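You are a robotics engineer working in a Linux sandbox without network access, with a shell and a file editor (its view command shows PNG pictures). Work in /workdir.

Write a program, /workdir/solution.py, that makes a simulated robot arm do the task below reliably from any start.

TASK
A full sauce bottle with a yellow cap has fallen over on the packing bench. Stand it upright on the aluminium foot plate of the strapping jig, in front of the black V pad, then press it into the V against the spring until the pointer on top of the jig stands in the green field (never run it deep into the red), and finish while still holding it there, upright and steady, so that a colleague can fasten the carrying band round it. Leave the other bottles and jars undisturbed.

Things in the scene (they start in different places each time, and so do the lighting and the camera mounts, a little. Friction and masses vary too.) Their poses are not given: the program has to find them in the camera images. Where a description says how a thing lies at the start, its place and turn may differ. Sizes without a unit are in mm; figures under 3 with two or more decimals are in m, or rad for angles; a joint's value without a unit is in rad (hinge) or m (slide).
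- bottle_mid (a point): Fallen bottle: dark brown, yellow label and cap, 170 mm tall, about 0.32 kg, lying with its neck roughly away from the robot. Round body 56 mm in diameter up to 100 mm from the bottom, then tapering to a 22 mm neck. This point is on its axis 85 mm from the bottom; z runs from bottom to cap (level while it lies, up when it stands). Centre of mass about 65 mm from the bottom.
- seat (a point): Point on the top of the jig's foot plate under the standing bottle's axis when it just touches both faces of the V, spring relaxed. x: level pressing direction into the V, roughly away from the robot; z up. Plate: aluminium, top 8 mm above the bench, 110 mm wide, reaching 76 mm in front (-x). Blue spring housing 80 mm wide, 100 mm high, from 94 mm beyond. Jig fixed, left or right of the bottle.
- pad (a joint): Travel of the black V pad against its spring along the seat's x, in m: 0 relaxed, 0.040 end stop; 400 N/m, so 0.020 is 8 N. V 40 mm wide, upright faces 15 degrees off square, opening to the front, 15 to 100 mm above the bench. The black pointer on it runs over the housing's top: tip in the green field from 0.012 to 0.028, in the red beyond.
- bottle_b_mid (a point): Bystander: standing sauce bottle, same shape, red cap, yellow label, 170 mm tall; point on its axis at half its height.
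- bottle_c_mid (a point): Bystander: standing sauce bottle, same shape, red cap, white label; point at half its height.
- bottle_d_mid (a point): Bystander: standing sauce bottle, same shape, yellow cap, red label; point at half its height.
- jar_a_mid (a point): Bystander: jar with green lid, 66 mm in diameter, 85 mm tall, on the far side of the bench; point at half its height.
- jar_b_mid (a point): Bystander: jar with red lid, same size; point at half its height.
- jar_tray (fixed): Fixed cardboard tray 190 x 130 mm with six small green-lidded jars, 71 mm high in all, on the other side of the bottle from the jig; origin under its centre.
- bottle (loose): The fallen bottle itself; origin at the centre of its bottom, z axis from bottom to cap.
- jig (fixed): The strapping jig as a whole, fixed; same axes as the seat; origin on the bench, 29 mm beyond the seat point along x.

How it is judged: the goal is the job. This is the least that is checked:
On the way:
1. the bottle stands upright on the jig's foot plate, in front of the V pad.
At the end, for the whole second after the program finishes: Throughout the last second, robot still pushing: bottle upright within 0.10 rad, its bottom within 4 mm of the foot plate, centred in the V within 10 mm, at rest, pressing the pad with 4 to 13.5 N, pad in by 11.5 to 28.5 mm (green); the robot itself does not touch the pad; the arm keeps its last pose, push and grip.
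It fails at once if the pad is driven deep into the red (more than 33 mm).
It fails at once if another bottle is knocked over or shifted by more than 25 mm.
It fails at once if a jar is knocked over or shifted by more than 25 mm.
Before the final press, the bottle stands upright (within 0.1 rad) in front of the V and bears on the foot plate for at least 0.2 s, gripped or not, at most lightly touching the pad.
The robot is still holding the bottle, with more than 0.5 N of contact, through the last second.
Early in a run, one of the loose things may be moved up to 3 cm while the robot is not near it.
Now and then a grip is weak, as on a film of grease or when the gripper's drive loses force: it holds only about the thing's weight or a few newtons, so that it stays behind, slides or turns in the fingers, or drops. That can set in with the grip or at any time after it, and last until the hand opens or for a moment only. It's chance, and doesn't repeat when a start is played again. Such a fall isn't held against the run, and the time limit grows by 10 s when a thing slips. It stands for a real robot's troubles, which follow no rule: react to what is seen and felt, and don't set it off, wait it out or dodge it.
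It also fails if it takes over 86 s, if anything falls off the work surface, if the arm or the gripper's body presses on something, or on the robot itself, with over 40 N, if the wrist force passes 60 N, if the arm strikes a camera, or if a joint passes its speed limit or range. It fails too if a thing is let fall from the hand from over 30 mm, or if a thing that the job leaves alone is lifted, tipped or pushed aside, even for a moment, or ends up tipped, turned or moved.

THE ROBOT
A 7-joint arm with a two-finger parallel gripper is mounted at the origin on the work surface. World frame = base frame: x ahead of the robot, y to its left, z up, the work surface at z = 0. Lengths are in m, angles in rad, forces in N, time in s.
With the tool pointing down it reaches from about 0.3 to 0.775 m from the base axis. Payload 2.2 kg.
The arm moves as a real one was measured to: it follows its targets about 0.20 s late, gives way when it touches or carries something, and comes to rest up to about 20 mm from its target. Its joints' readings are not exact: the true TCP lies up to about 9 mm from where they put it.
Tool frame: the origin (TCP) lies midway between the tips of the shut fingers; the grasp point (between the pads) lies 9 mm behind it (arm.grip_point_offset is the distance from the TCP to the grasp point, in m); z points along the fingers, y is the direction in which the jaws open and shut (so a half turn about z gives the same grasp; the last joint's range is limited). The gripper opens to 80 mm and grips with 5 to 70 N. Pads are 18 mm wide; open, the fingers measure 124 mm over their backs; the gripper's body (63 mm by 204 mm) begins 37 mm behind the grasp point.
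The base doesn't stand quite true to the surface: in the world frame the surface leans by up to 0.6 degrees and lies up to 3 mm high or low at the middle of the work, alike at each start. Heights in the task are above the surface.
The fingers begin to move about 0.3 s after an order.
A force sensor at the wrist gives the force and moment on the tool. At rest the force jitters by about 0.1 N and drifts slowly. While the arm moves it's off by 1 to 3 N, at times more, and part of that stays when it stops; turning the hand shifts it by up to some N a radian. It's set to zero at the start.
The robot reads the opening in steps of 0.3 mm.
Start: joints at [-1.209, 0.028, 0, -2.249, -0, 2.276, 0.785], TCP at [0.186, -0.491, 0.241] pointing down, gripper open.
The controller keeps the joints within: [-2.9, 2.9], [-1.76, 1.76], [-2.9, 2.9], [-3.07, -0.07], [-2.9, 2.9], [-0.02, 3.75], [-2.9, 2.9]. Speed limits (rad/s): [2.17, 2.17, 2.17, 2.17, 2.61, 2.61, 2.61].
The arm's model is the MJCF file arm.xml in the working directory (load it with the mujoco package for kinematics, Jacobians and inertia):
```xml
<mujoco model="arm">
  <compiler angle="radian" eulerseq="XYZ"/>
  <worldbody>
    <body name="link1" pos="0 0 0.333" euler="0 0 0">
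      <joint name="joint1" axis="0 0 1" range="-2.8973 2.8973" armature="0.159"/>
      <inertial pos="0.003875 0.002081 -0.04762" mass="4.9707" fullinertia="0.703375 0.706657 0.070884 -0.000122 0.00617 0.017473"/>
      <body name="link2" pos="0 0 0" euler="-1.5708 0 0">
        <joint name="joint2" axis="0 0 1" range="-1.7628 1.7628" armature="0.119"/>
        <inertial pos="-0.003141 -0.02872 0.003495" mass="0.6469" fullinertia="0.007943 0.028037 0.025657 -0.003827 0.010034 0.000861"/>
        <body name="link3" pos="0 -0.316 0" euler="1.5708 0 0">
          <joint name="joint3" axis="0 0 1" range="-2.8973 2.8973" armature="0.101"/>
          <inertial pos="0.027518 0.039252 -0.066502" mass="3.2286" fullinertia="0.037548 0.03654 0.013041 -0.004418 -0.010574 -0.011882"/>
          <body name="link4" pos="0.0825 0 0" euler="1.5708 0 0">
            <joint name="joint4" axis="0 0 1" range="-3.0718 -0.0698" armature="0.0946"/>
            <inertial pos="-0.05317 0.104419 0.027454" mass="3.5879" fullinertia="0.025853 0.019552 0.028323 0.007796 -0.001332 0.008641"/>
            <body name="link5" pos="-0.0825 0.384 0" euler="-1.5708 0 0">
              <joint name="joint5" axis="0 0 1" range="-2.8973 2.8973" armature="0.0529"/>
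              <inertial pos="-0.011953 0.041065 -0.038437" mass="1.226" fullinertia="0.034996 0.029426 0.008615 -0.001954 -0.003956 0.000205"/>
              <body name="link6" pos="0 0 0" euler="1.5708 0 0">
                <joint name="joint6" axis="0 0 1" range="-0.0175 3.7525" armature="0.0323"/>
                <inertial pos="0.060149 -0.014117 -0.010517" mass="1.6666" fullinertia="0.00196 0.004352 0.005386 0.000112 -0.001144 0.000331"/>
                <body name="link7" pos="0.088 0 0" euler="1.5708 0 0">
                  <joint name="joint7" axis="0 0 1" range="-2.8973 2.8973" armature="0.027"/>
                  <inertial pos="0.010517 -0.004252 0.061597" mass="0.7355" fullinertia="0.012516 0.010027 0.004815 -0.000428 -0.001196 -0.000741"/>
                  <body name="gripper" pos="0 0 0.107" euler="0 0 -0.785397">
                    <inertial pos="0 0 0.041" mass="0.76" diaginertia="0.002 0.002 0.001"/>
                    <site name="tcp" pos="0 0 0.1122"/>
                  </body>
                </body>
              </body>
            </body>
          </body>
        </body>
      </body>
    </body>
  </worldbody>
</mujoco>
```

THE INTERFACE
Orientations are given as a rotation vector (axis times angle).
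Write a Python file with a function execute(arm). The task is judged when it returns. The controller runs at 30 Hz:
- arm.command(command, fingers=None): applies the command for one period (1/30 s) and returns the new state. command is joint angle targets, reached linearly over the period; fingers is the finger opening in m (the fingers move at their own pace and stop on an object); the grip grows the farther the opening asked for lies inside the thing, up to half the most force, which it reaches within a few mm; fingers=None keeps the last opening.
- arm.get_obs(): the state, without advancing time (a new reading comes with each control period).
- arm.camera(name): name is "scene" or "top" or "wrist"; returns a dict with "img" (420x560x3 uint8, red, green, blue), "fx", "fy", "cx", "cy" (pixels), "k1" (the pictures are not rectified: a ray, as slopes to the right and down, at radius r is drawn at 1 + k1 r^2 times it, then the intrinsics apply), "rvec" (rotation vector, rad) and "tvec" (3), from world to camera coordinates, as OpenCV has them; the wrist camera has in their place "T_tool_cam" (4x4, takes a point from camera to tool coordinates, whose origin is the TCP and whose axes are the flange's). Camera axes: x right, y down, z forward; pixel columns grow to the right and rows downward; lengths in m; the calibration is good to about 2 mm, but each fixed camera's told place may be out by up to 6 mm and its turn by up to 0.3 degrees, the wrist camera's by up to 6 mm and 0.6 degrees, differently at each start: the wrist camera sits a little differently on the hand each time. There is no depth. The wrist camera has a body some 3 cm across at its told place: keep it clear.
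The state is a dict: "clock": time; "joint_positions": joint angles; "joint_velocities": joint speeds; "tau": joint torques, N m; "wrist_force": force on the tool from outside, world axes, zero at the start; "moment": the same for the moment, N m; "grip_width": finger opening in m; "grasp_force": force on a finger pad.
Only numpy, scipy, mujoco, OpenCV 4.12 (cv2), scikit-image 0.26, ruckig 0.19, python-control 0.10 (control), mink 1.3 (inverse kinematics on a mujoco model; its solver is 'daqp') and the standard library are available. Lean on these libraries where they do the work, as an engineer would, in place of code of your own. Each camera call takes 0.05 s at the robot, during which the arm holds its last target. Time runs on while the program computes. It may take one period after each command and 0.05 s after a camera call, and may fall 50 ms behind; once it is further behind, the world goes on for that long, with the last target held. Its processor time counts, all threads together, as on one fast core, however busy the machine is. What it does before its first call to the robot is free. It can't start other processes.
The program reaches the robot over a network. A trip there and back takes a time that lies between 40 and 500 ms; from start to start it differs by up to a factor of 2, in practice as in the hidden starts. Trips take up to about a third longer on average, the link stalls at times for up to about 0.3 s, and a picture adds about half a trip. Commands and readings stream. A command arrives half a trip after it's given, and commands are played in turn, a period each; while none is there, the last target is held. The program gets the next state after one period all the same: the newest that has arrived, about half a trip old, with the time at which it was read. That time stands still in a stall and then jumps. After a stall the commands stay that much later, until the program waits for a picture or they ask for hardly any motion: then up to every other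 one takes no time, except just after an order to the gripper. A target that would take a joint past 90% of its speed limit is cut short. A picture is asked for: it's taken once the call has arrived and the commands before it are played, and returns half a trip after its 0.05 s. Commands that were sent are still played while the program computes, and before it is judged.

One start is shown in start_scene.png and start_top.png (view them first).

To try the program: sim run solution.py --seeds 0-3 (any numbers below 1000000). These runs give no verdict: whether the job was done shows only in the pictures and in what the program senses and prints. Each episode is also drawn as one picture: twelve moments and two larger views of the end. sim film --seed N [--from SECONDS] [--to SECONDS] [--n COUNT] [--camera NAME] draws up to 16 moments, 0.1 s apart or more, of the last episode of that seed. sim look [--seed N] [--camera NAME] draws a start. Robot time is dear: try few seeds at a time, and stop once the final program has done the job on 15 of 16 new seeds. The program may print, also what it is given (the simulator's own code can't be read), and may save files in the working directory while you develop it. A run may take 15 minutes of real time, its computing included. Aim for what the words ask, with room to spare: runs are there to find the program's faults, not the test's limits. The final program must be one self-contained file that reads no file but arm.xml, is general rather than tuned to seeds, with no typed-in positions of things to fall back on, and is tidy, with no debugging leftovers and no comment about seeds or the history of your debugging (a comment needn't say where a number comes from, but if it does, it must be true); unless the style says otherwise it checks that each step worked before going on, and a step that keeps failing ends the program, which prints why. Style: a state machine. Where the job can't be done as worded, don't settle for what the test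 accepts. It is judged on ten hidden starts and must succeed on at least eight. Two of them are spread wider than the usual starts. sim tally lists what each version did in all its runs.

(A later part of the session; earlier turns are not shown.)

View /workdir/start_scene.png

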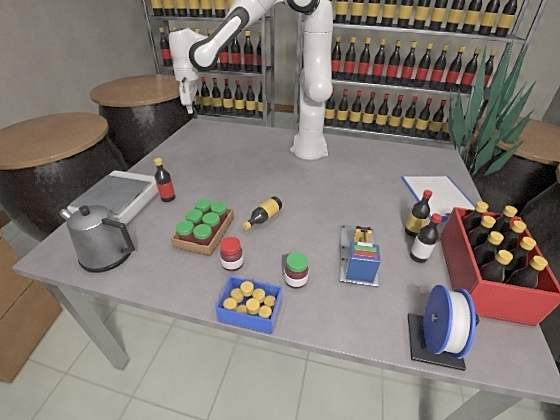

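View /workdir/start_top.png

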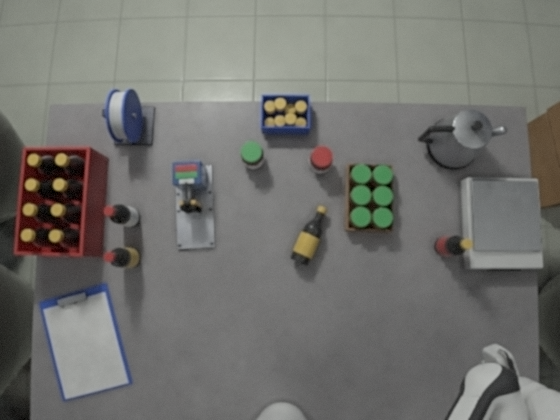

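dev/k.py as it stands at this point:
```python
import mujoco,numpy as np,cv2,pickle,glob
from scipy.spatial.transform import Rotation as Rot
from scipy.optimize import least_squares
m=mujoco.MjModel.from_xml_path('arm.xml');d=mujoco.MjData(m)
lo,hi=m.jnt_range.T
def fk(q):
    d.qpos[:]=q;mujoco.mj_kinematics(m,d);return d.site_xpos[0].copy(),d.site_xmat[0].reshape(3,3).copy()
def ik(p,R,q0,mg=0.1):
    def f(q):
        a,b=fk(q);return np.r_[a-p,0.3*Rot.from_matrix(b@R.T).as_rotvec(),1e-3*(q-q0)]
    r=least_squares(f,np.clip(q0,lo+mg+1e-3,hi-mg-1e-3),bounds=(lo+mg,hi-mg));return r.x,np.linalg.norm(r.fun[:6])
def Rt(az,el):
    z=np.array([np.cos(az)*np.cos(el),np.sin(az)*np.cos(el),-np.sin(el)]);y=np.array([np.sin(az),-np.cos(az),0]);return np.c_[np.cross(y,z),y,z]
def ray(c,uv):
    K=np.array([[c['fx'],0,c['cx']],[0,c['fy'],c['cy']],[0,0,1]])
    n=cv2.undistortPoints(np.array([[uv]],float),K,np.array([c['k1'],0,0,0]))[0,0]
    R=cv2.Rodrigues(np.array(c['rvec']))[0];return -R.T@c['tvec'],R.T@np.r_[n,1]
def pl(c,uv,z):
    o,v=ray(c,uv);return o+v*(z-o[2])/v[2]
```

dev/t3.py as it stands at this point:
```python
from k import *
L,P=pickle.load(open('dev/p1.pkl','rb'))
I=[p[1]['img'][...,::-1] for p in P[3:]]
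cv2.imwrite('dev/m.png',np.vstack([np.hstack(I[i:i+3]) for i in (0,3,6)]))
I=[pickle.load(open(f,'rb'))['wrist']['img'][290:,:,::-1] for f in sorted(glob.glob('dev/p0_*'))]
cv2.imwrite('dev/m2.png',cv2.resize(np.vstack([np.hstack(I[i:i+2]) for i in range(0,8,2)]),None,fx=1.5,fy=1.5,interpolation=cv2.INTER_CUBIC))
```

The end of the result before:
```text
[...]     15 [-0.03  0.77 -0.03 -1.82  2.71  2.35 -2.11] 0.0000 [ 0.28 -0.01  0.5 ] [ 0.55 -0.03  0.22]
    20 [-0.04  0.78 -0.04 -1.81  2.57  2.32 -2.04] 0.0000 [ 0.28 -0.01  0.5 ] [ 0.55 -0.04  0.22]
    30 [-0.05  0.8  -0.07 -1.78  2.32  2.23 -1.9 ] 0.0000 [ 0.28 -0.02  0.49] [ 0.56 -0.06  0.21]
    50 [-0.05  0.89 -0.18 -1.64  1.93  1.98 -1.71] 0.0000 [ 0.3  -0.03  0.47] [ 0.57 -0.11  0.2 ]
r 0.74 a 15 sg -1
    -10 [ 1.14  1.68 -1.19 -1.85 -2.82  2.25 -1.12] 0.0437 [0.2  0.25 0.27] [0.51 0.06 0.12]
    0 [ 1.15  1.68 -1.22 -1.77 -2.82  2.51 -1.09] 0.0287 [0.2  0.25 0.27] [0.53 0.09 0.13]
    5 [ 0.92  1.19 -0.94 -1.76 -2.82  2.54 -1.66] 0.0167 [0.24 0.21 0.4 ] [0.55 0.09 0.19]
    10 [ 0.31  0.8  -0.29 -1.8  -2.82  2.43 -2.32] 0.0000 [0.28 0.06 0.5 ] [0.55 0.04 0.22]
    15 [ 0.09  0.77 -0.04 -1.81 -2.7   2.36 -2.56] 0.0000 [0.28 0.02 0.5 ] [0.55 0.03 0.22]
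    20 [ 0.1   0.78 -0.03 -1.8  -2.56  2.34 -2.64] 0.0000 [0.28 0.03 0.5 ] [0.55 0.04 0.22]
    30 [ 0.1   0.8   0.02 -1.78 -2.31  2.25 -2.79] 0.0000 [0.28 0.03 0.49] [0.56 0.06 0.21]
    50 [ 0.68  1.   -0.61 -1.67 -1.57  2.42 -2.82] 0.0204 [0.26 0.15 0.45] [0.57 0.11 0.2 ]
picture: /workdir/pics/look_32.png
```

```bash
cd /workdir; ls pics | tr '\n' ' '; python -c "
import cv2,numpy as np
I=[cv2.imread(f'pics/look_{i}.png')[100:300,70:520] for i in range(9,33)]
cv2.imwrite('dev/m.png',np.vstack([np.hstack(I[i:i+4]) for i in range(0,24,4)]))"
```

View /workdir/dev/m.png

```text
film_9_5.png look_1.png look_10.png look_11.png look_12.png look_13.png look_14.png look_15.png look_16.png look_17.png look_18.png look_19.png look_2.png look_20.png look_21.png look_22.png look_23.png look_24.png look_25.png look_26.png look_27.png look_28.png look_29.png look_3.png look_30.png look_31.png look_32.png look_4.png look_5.png look_6.png look_7.png look_8.png look_9.png
```

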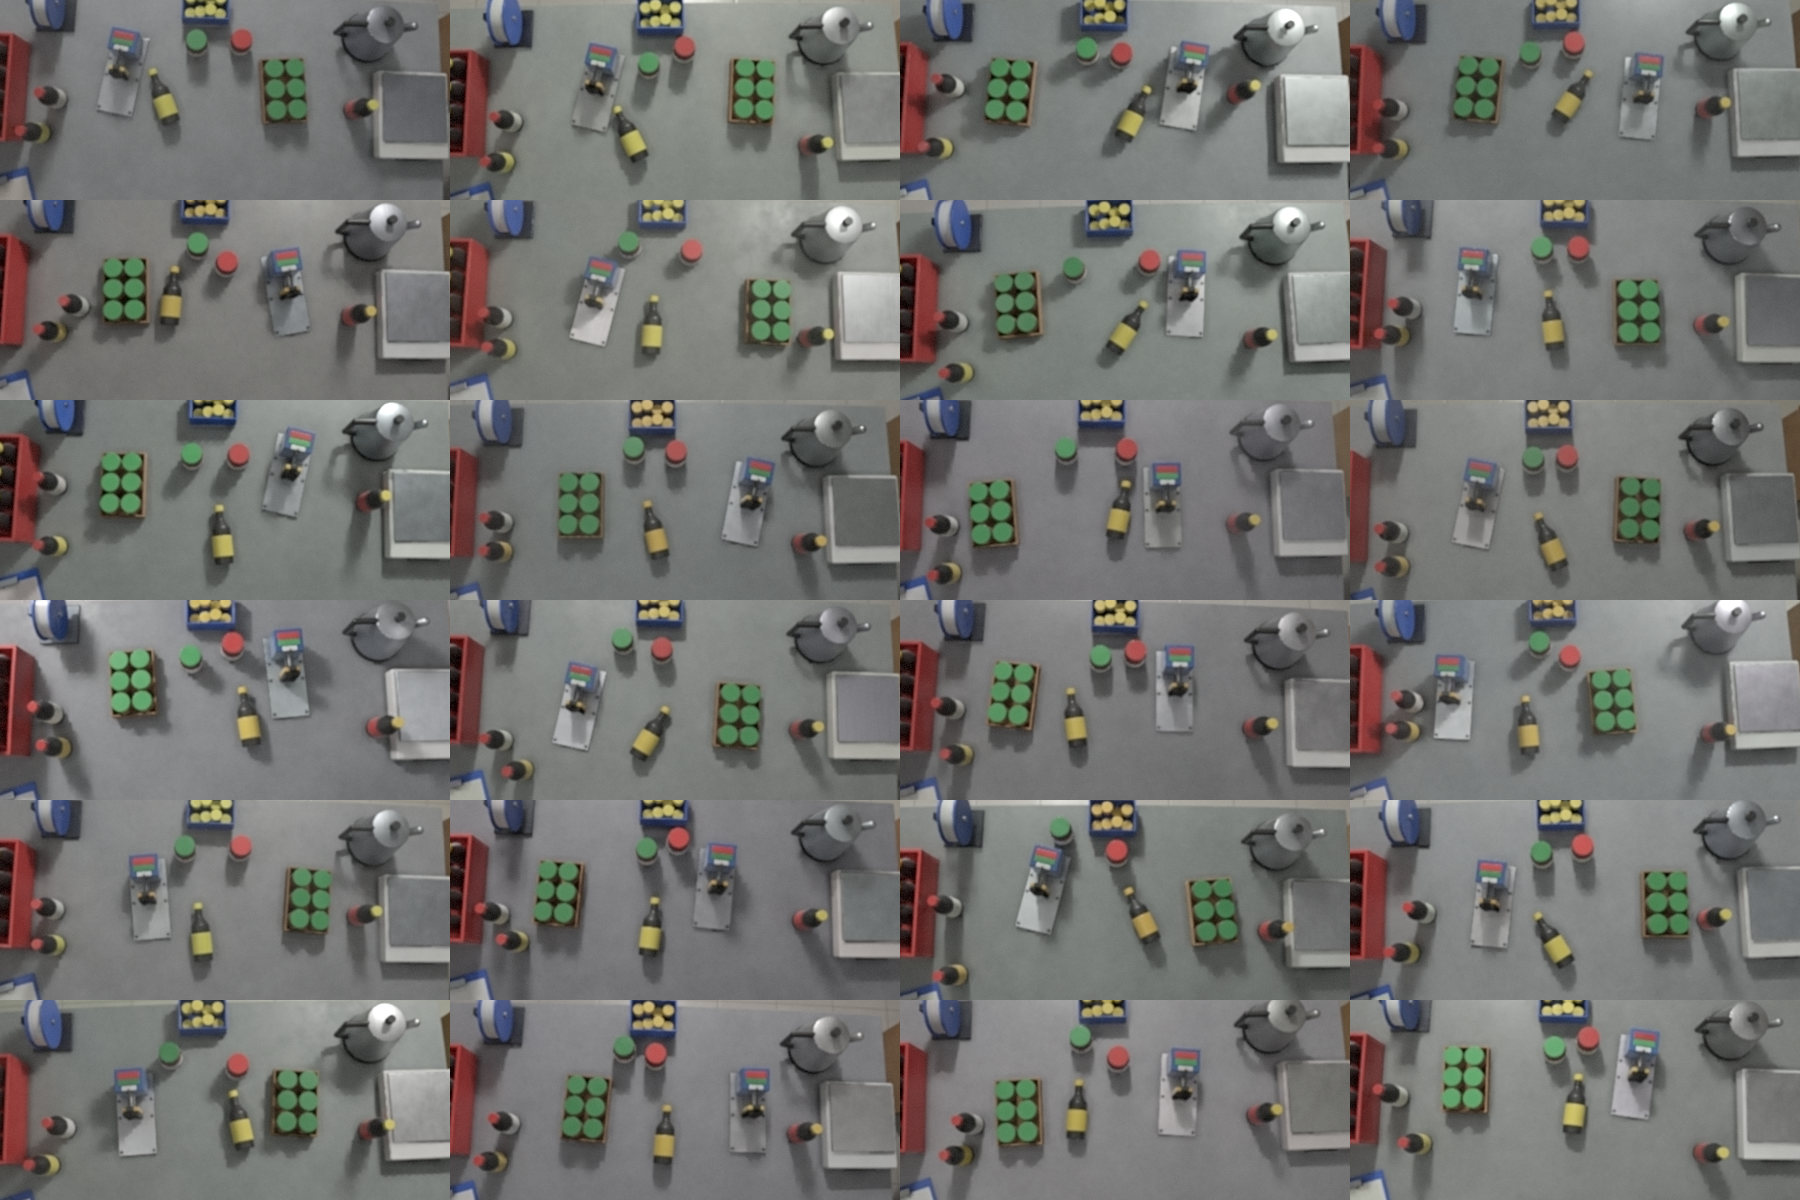

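```bash
cd /workdir; cat dev/k.py > dev/probe2.py; cat >> dev/probe2.py <<'E'
KQ=np.array([40,30,50,25,35,25,10.]);FR=np.array([.72,1,.67,.9,.83,.62,.36])
def off(q,s):
    d.qpos[:]=q;mujoco.mj_kinematics(m,d);mujoco.mj_comPos(m,d);Jf=np.zeros((3,7));Jr=Jf.copy();mujoco.mj_jacBody(m,d,Jf,Jr,m.nbody-1)
    K=np.diag(KQ)+400*Jf.T@Jf+15*Jr.T@Jr
    R=d.site_xmat[0].reshape(3,3);Jc=Jf.copy();mujoco.mj_jac(m,d,Jc,None,d.site_xpos[0]+R@[.05,.015,-.1],m.nbody-1)
    return np.linalg.solve(K,Jc[2]*3.6+FR*s)
def execute(arm):
    L=[];P=[];S={'q':np.array([-1.209, 0.028, 0, -2.249, -0, 2.276, 0.785]),'s':np.zeros(7)}
    def cmd(q,f=None):
        S['s']=np.clip(S['s']+(q-S['q'])/.002,-1,1)
        c=q+off(q,S['s']);o=arm.command(c,f);S['q']=q;L.append((c,o,q));return o
    def go(q1,T,f=None):
        q0=S['q'];n=int(T*30)
        for i in range(1,n+1):
            s=i/n;cmd(q0+(q1-q0)*s**3*(10-15*s+6*s*s),f)
    def hold(T,f=None):
        for i in range(int(T*30)):cmd(S['q'],f)
    def pic(*n):
        for c in n:
            x=arm.camera(c);P.append((c,x,arm.get_obs()))
    def to(p,R,T,q0=None):
        q,e=ik(np.array(p),R,S['q'] if q0 is None else q0);go(q,T);hold(.9);a,b=fk(L[-1][1]['joint_positions']);print(np.round((a-p)*1e3,1),np.round(L[-1][1]['joint_positions']-q,4),np.round(L[-1][1]['wrist_force'],2))
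    D=Rt(0,np.pi/2)
    pic('top','scene','wrist')
    go(ik(np.array([.4,-.2,.3]),D,S['q'])[0],1.5)
    to([.45,.0,.15],Rt(.15,np.pi/2-.36),1.5);pic('wrist')
    to([.48,.0,.15],Rt(.15,np.pi/2+.14),1.2);pic('wrist')
    to([.6,.2,.22],Rt(0,np.pi/2-.36),1.5);pic('wrist')
    to([.56,.2,.19],Rt(0,np.pi/2-.36),1.);pic('wrist')
    to([.62,.15,.19],Rt(1.4,.85),2.);pic('wrist')
    to([.45,.1,.25],D,2.)
    to([.44,.22,.16],Rt(0,.15),4.,np.array([.6,.5,0,-2.3,-2.4,1.9,-2.4]));pic('wrist','top','scene')
    to([.46,.22,.16],Rt(0,.15),1.)
    to([.46,.22,.14],Rt(0,.15),1.)
    to([.46,.225,.14],Rt(0,.15),1.)
    pickle.dump((L,P),open('dev/p2.pkl','wb'))
E
sim run dev/probe2.py --seeds 6; cat > dev/t3.py <<'E'
from k import *
L,P=pickle.load(open('dev/p2.pkl','rb'))
I=[p[1]['img'][...,::-1] for p in P[2:]]
cv2.imwrite('dev/m.png',np.vstack([np.hstack(I[i:i+3]) for i in (0,3,6)]))
E
python dev/t3.py
```

View /workdir/dev/m.png

```text
seed 6: ran (32.02 s)
  peaks (forces smoothed over 0.04 s; joint_speed as a share of its limit): {'wrist_N': 1.54, 'joint_speed': 0.63}
  printed:
    [-0.9  0.6 -1.7] [-0.001   0.0034  0.0012 -0.0007 -0.0034 -0.0007  0.002 ] [-1.84 -0.81 -0.48]
    [ 1.2 -0.6  0. ] [-0.0035  0.0031  0.0026  0.004  -0.0038 -0.001   0.0023] [-2.32 -0.52  0.27]
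    [ 0.2 -1.2 -0.5] [-0.0012  0.0013  0.0003  0.0025 -0.0037 -0.0064  0.001 ] [-1.58 -0.42 -0.37]
    [-0.3 -1.5 -0.9] [-0.004   0.0008  0.0026  0.0004 -0.004  -0.0054  0.001 ] [-1.73 -0.37 -0.32]
    [-0.4 -3.7 -0.5] [-0.0062 -0.0002  0.0016  0.0008 -0.0059 -0.0099 -0.0001] [-2.   -1.82 -0.6 ]
    [-1.3 -1.8  1.1] [-0.003  -0.0112  0.002  -0.0026 -0.0013 -0.005   0.    ] [-2.06 -0.39  0.13]
    [-0.6 -1.8 -2.3] [-0.0058  0.0026  0.0023 -0.0022 -0.0033  0.0021  0.0002] [-0.25 -0.54 -0.56]
    [ 0.4 -0.8 -2.3] [-0.0044  0.0047  0.0009  0.0022 -0.0028  0.0039 -0.0005] [-0.16 -0.41 -0.61]
    [ 1.  -1.7 -2.4] [-0.0044  0.0052 -0.0016  0.0027 -0.0042  0.0045 -0.0008] [-0.16 -0.39 -0.64]
    [ 0.5 -1.1 -2.2] [-0.005   0.004   0.0009  0.0018 -0.0029  0.0039 -0.0008] [-0.18 -0.37 -0.51]
seed 6 drawn, picture: /workdir/pics/film_10_6.png
1 run
```

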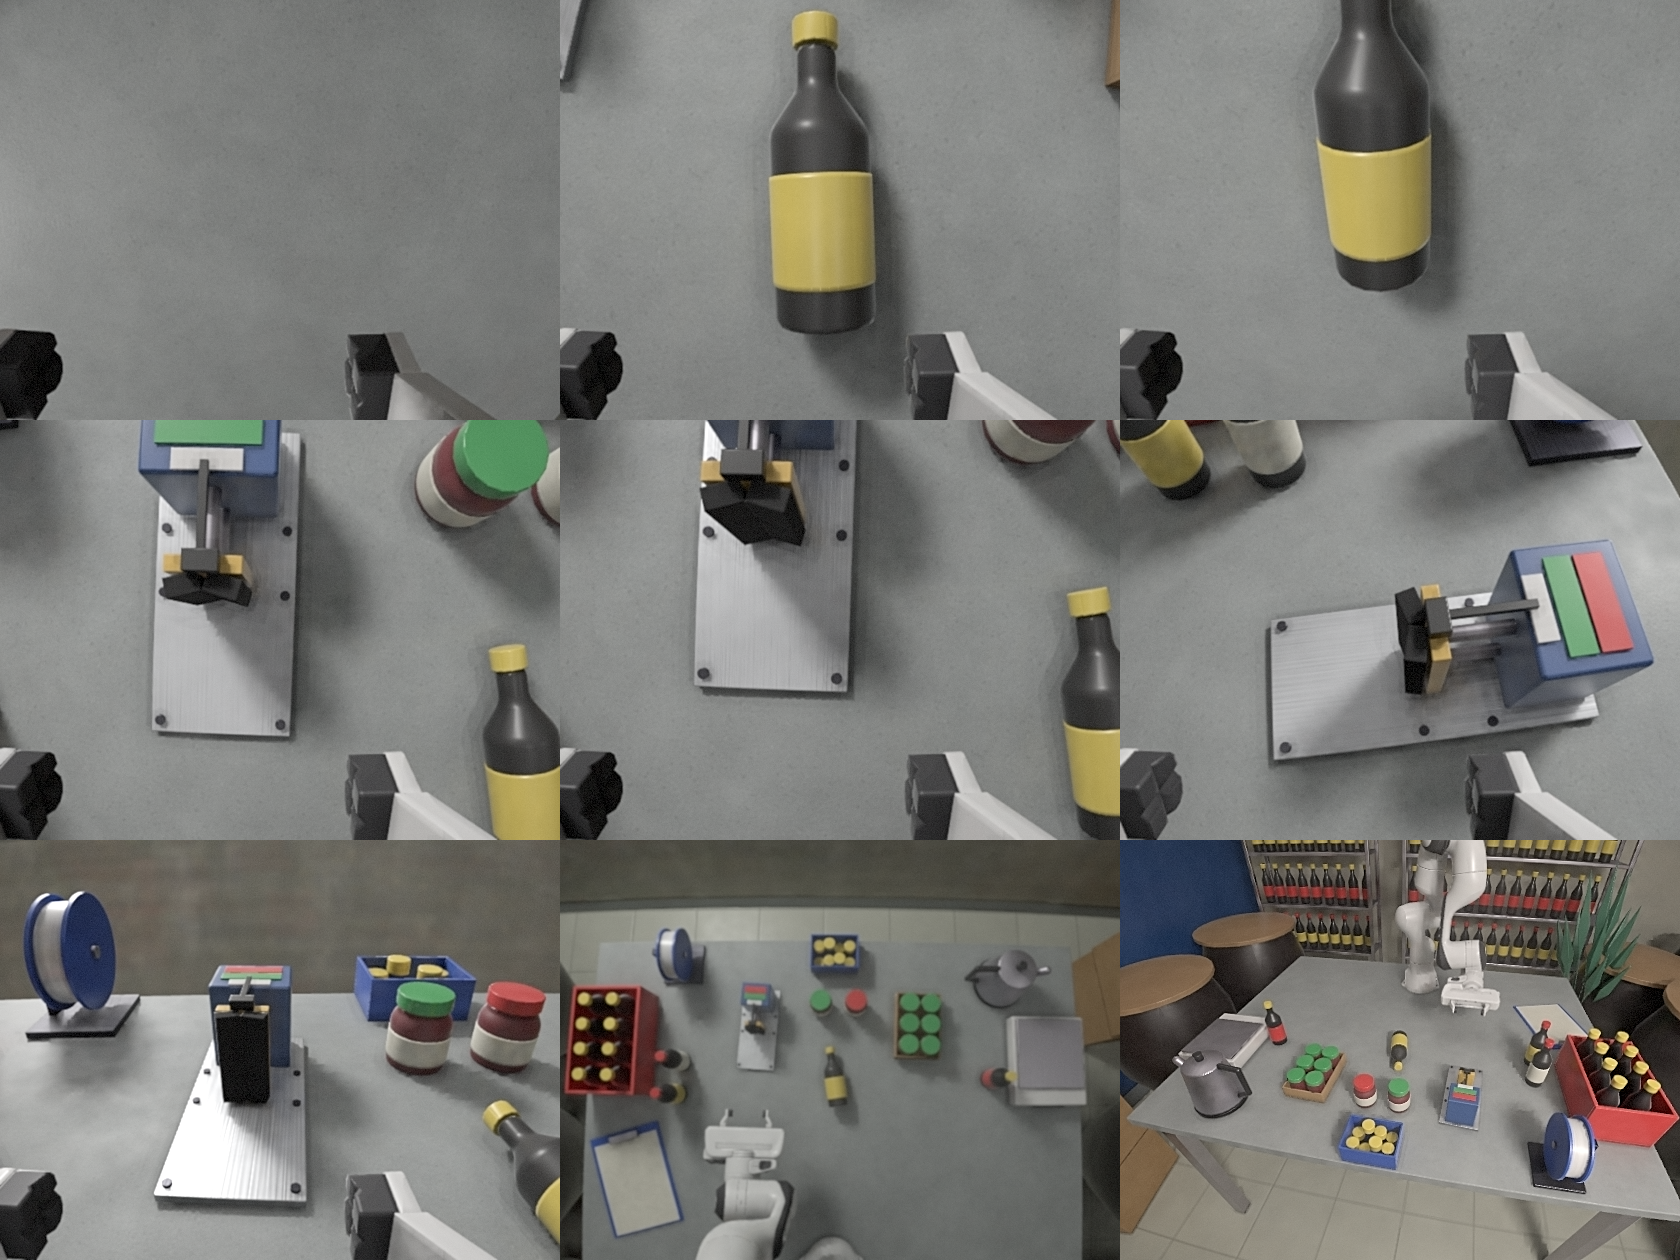

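```bash
cd /workdir; cat > dev/t7.py <<'E'
from k import *
import matplotlib;matplotlib.use('Agg');import matplotlib.pyplot as plt
L,P=pickle.load(open('dev/p2.pkl','rb'));L1,P1=pickle.load(open('dev/p1.pkl','rb'))
def show(items,fn,shape):
    f,a=plt.subplots(*shape,figsize=(19,13))
    for ax,(im,x,y) in zip(a.ravel(),items):
        ax.imshow((im/255.)**.7,interpolation='bicubic');ax.set_xlim(*x);ax.set_ylim(y[1],y[0]);ax.set_xticks(range(x[0],x[1],20));ax.set_yticks(range(y[0],y[1],20));ax.grid(alpha=.25,color='c');ax.tick_params(labelsize=8)
    plt.tight_layout();plt.savefig(fn,dpi=95)
show([(P[7][1]['img'],(140,540),(100,350)),(P[5][1]['img'],(120,320),(0,330)),(P[6][1]['img'],(120,320),(0,280)),(P[8][1]['img'],(140,320),(110,370))],'dev/m.png',(2,2))
show([(P1[10][1]['img'],(100,260),(280,420)),(P1[9][1]['img'],(20,380),(280,420)),(P[3][1]['img'],(180,340),(0,350)),(P[9][1]['img'],(160,240),(130,240))],'dev/m2.png',(2,2))
E
python dev/t7.py
```

View /workdir/dev/m.png

View /workdir/dev/m2.png

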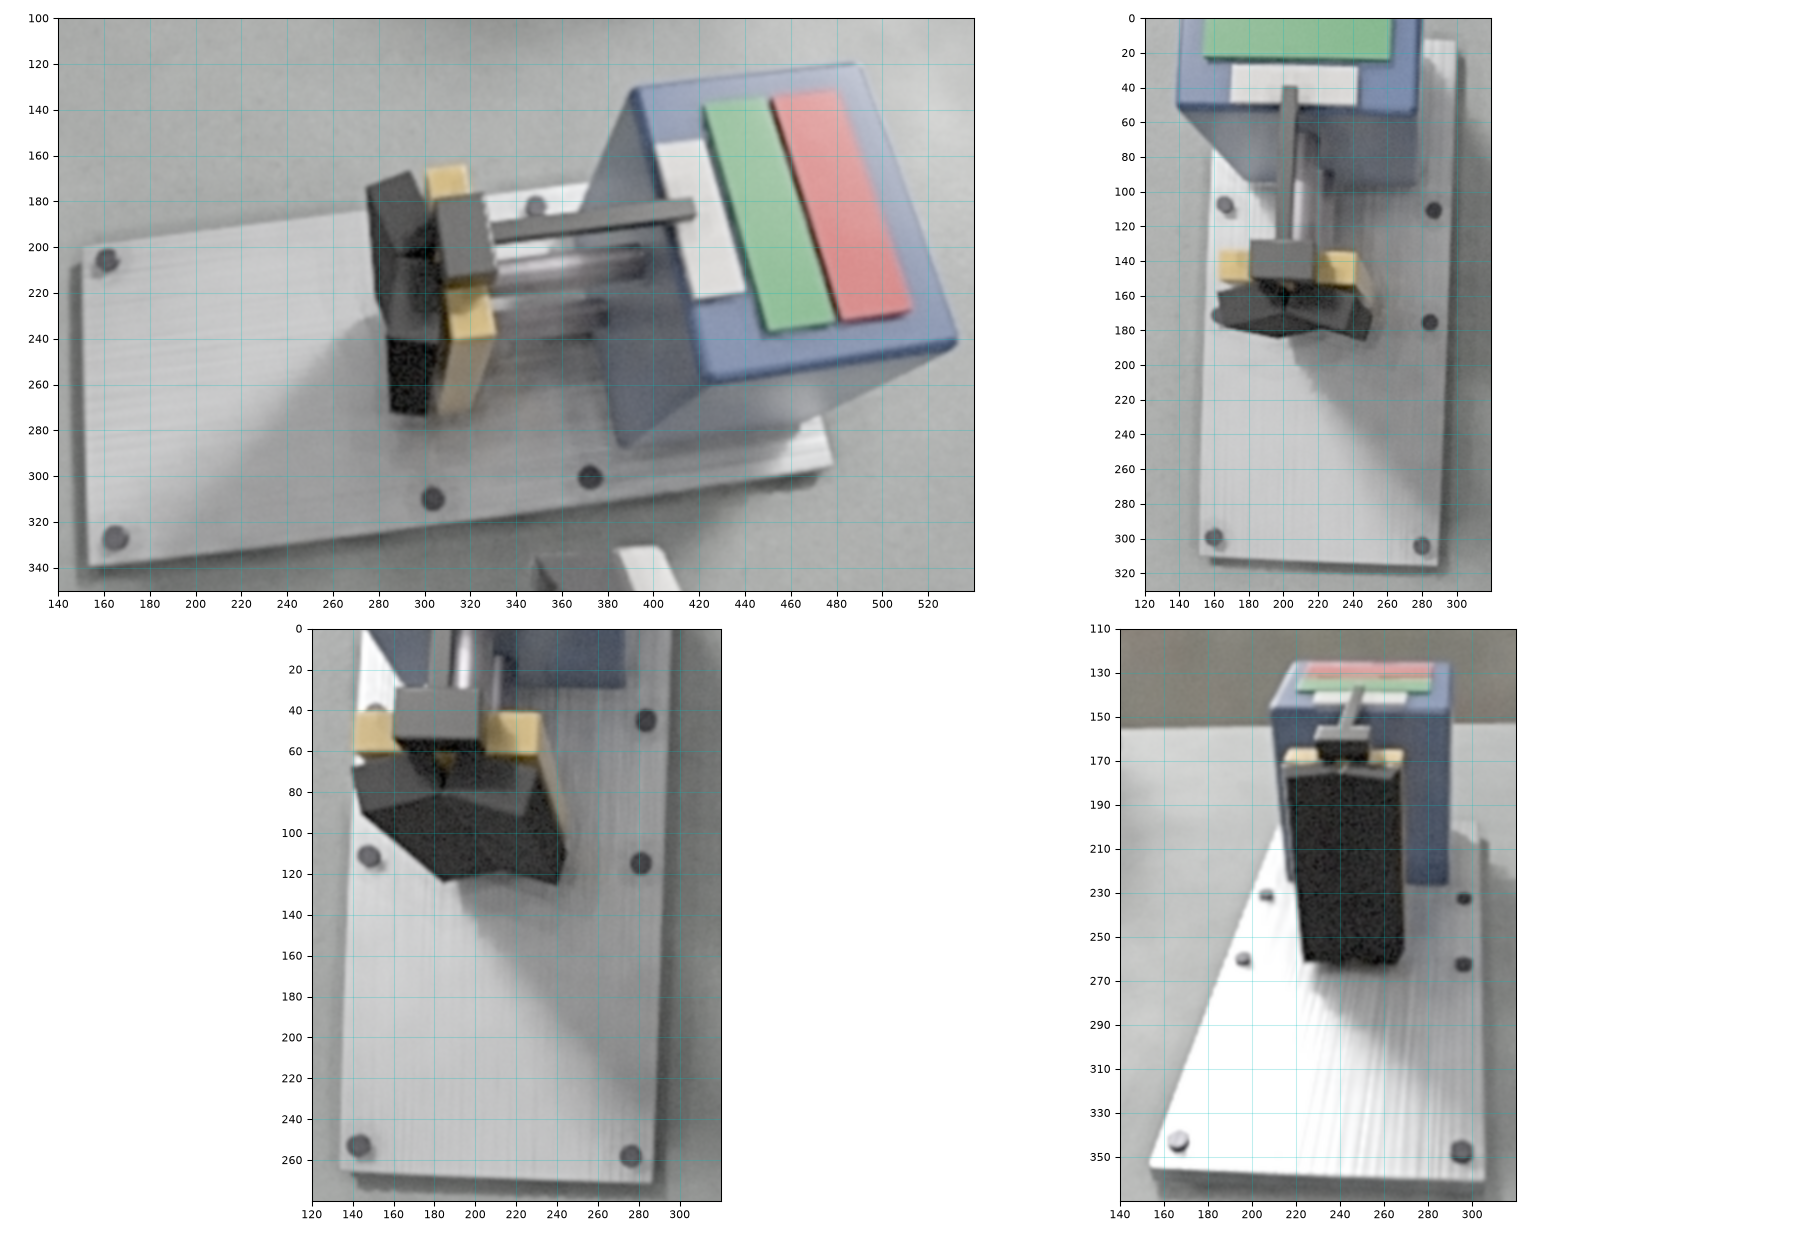

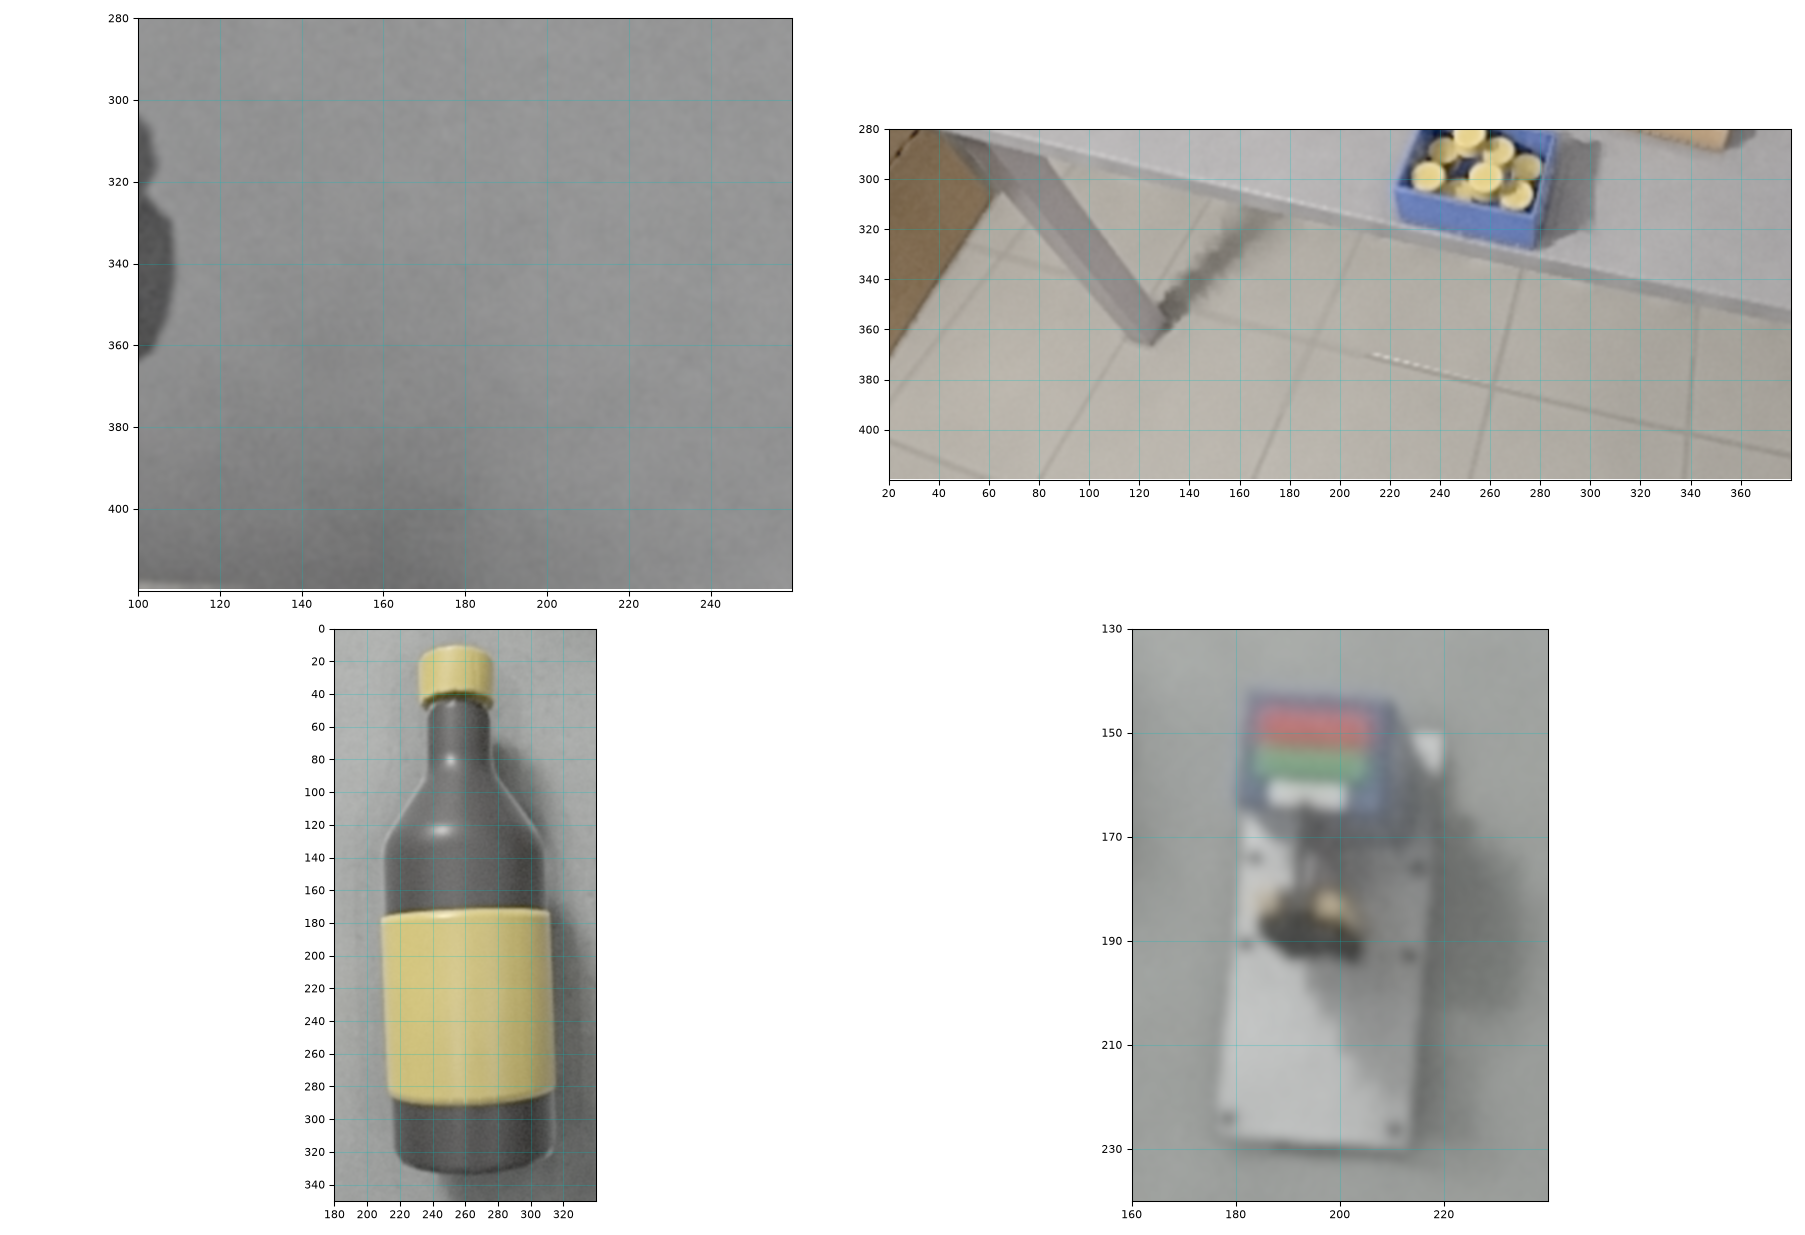

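```bash
cd /workdir; cat > dev/t8.py <<'E'
from k import *
np.set_printoptions(precision=1,suppress=True,linewidth=200)
L,P=pickle.load(open('dev/p2.pkl','rb'));L1,P1=pickle.load(open('dev/p1.pkl','rb'))
c=P[7][1];K=np.array([[c['fx'],0,c['cx']],[0,c['fy'],c['cy']],[0,0,1]]);dist=np.array([c['k1'],0,0,0])
known={'pl':(-76,55,8),'pr':(-76,-55,8),'hl':(94,40,100),'hr':(94,-40,100)}
obs={7:dict(pl=(150.5,199.5),pr=(153.5,339),hl=(390.5,130),hr=(423,260),hbl=(488,119),hbr=(533.5,242),pbr=(478,295),s1l=(161,205.5),s1r=(165,327),s2r=(303.5,310),s3r=(372,300.5),s3l=(348.5,182),gl=(421.5,137),gr=(450,237),gbr=(479,232),gbl=(450,134.5),rbl=(479,131.5),rbr=(513,227),rr=(482,232),wl=(400,154.5),wr=(418,223),wbr=(440,219),wbl=(421,152.5),tip=(417.5,183),bfr=(313,241),bbr=(331,238),bfl=(301,165.5),bbl=(317,164),vl=(274,174),vr=(284.5,240)),
5:dict(pl=(151,309.5),pr=(289.5,315.5),hl=(138,51),hr=(277,54),pbr=(299.5,12.5),s1l=(160,299.5),s1r=(280,304.5),s2r=(284.5,175.5),s3r=(286.5,111),s3l=(166,107.5),gl=(154,22),gr=(262,23.5),wl=(169,48),wr=(242.5,50),wbr=(243,27.5),wbl=(169.5,26.5),tip=(203.5,39),bfr=(242,153),bbr=(242,135.5),bfl=(163,151),bbl=(163.5,134)),
6:dict(pl=(133.5,264.5),pr=(286,271.5),s1l=(142.5,253),s1r=(276,258),s2r=(281,114.5),s2l=(148,111),s3r=(283,44.5),bfr=(231,62),bbr=(231.5,41.5),bfl=(141,60),bbl=(141.5,40.5),vl=(144,89),vr=(224.5,91)),
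8:dict(pl=(153,354.5),pr=(305.5,361),hl=(208.5,145),hr=(289.5,146),hbl=(219,124),hbr=(289.5,125),s1l=(166.5,342.5),s1r=(295,347.5),s2r=(296,262),s2l=(196,260),s3r=(296.5,232.5),s3l=(206.5,231),tip=(248,136),vl=(215,176),vr=(267,178))}
names=sorted({k for o in obs.values() for k in o}-set(known))
x0=[]
for i in obs:
    p,R=fk(P[i][2]['joint_positions']);T=np.eye(4);T[:3,:3]=R;T[:3,3]=p;T=np.linalg.inv(T@np.array(c['T_tool_cam']))
    x0+=[*Rot.from_matrix(T[:3,:3]).as_rotvec(),*((T[:3,:3]@[.62,.22,0]+T[:3,3])*1e3)]
x0=np.r_[x0,np.tile([50,0,60.],len(names))]
def f(x):
    pts=dict(known,**dict(zip(names,x[24:].reshape(-1,3))));r=[]
    for n,(i,o) in enumerate(obs.items()):
        r.append((cv2.projectPoints(np.array([pts[k] for k in o],float),x[6*n:6*n+3],x[6*n+3:6*n+6],K,dist)[0][:,0]-np.array(list(o.values()))).ravel())
    r.append([.5*(pts[k][2]-101.5) for k in('gbr','gbl','rbl','rbr','rr')]);return np.hstack(r)
r=least_squares(f,x0,x_scale='jac');print(r.fun.std())
for n,p in zip(names,r.x[24:].reshape(-1,3)):print(n,p)
import matplotlib;matplotlib.use('Agg');import matplotlib.pyplot as plt
f,a=plt.subplots(3,1,figsize=(19,15))
for ax,i in zip(a,(8,10,11)):
    ax.imshow((P1[i][1]['img']/255.)**.7,interpolation='bicubic');ax.set_xlim(0,440);ax.set_ylim(420,290);ax.set_xticks(range(0,440,10));ax.grid(alpha=.2);print(P1[i][2]['grip_width']*1e3)
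plt.tight_layout();plt.savefig('dev/m.png',dpi=95)
E
python dev/t8.py
```

View /workdir/dev/m.png

```text
0.3776813892550568
bbl [ 46.2  21.1 103.1]
bbr [ 46.9 -22.5 101.8]
bfl [ 36.9  21.2 102.3]
bfr [ 37.4 -22.5 100.2]
gbl [129.1  32.1 101.5]
gbr [127.9 -29.4 101.5]
gl [108.2  28.9 107.5]
gr [109.3 -30.9 105.1]
hbl [157.6  40.9 100.2]
hbr [160.2 -38.1  97.9]
pbr [164.8 -54.    9.5]
rbl [147.9  32.2 101.5]
rbr [148.5 -29.2 101.5]
rr [129.6 -29.7 101.5]
s1l [-67.2  47.   10.9]
s1r [-66.6 -47.3  10.7]
s2l [33.9 48.1  8.9]
s2r [ 33.8 -46.9   9.7]
s3l [84.8 49.1  8. ]
s3r [ 84.8 -46.5   8.4]
tip [ 98.2   0.5 108.3]
vl [ 21.9  18.1 103.4]
vr [ 22.4 -20.9 102.3]
wbl [107.5  21.4 103. ]
wbr [106.3 -20.6 105.7]
wl [ 93.6  19.8 106.4]
wr [ 94.5 -20.7 103.6]
80.496
55.986
0.516
```

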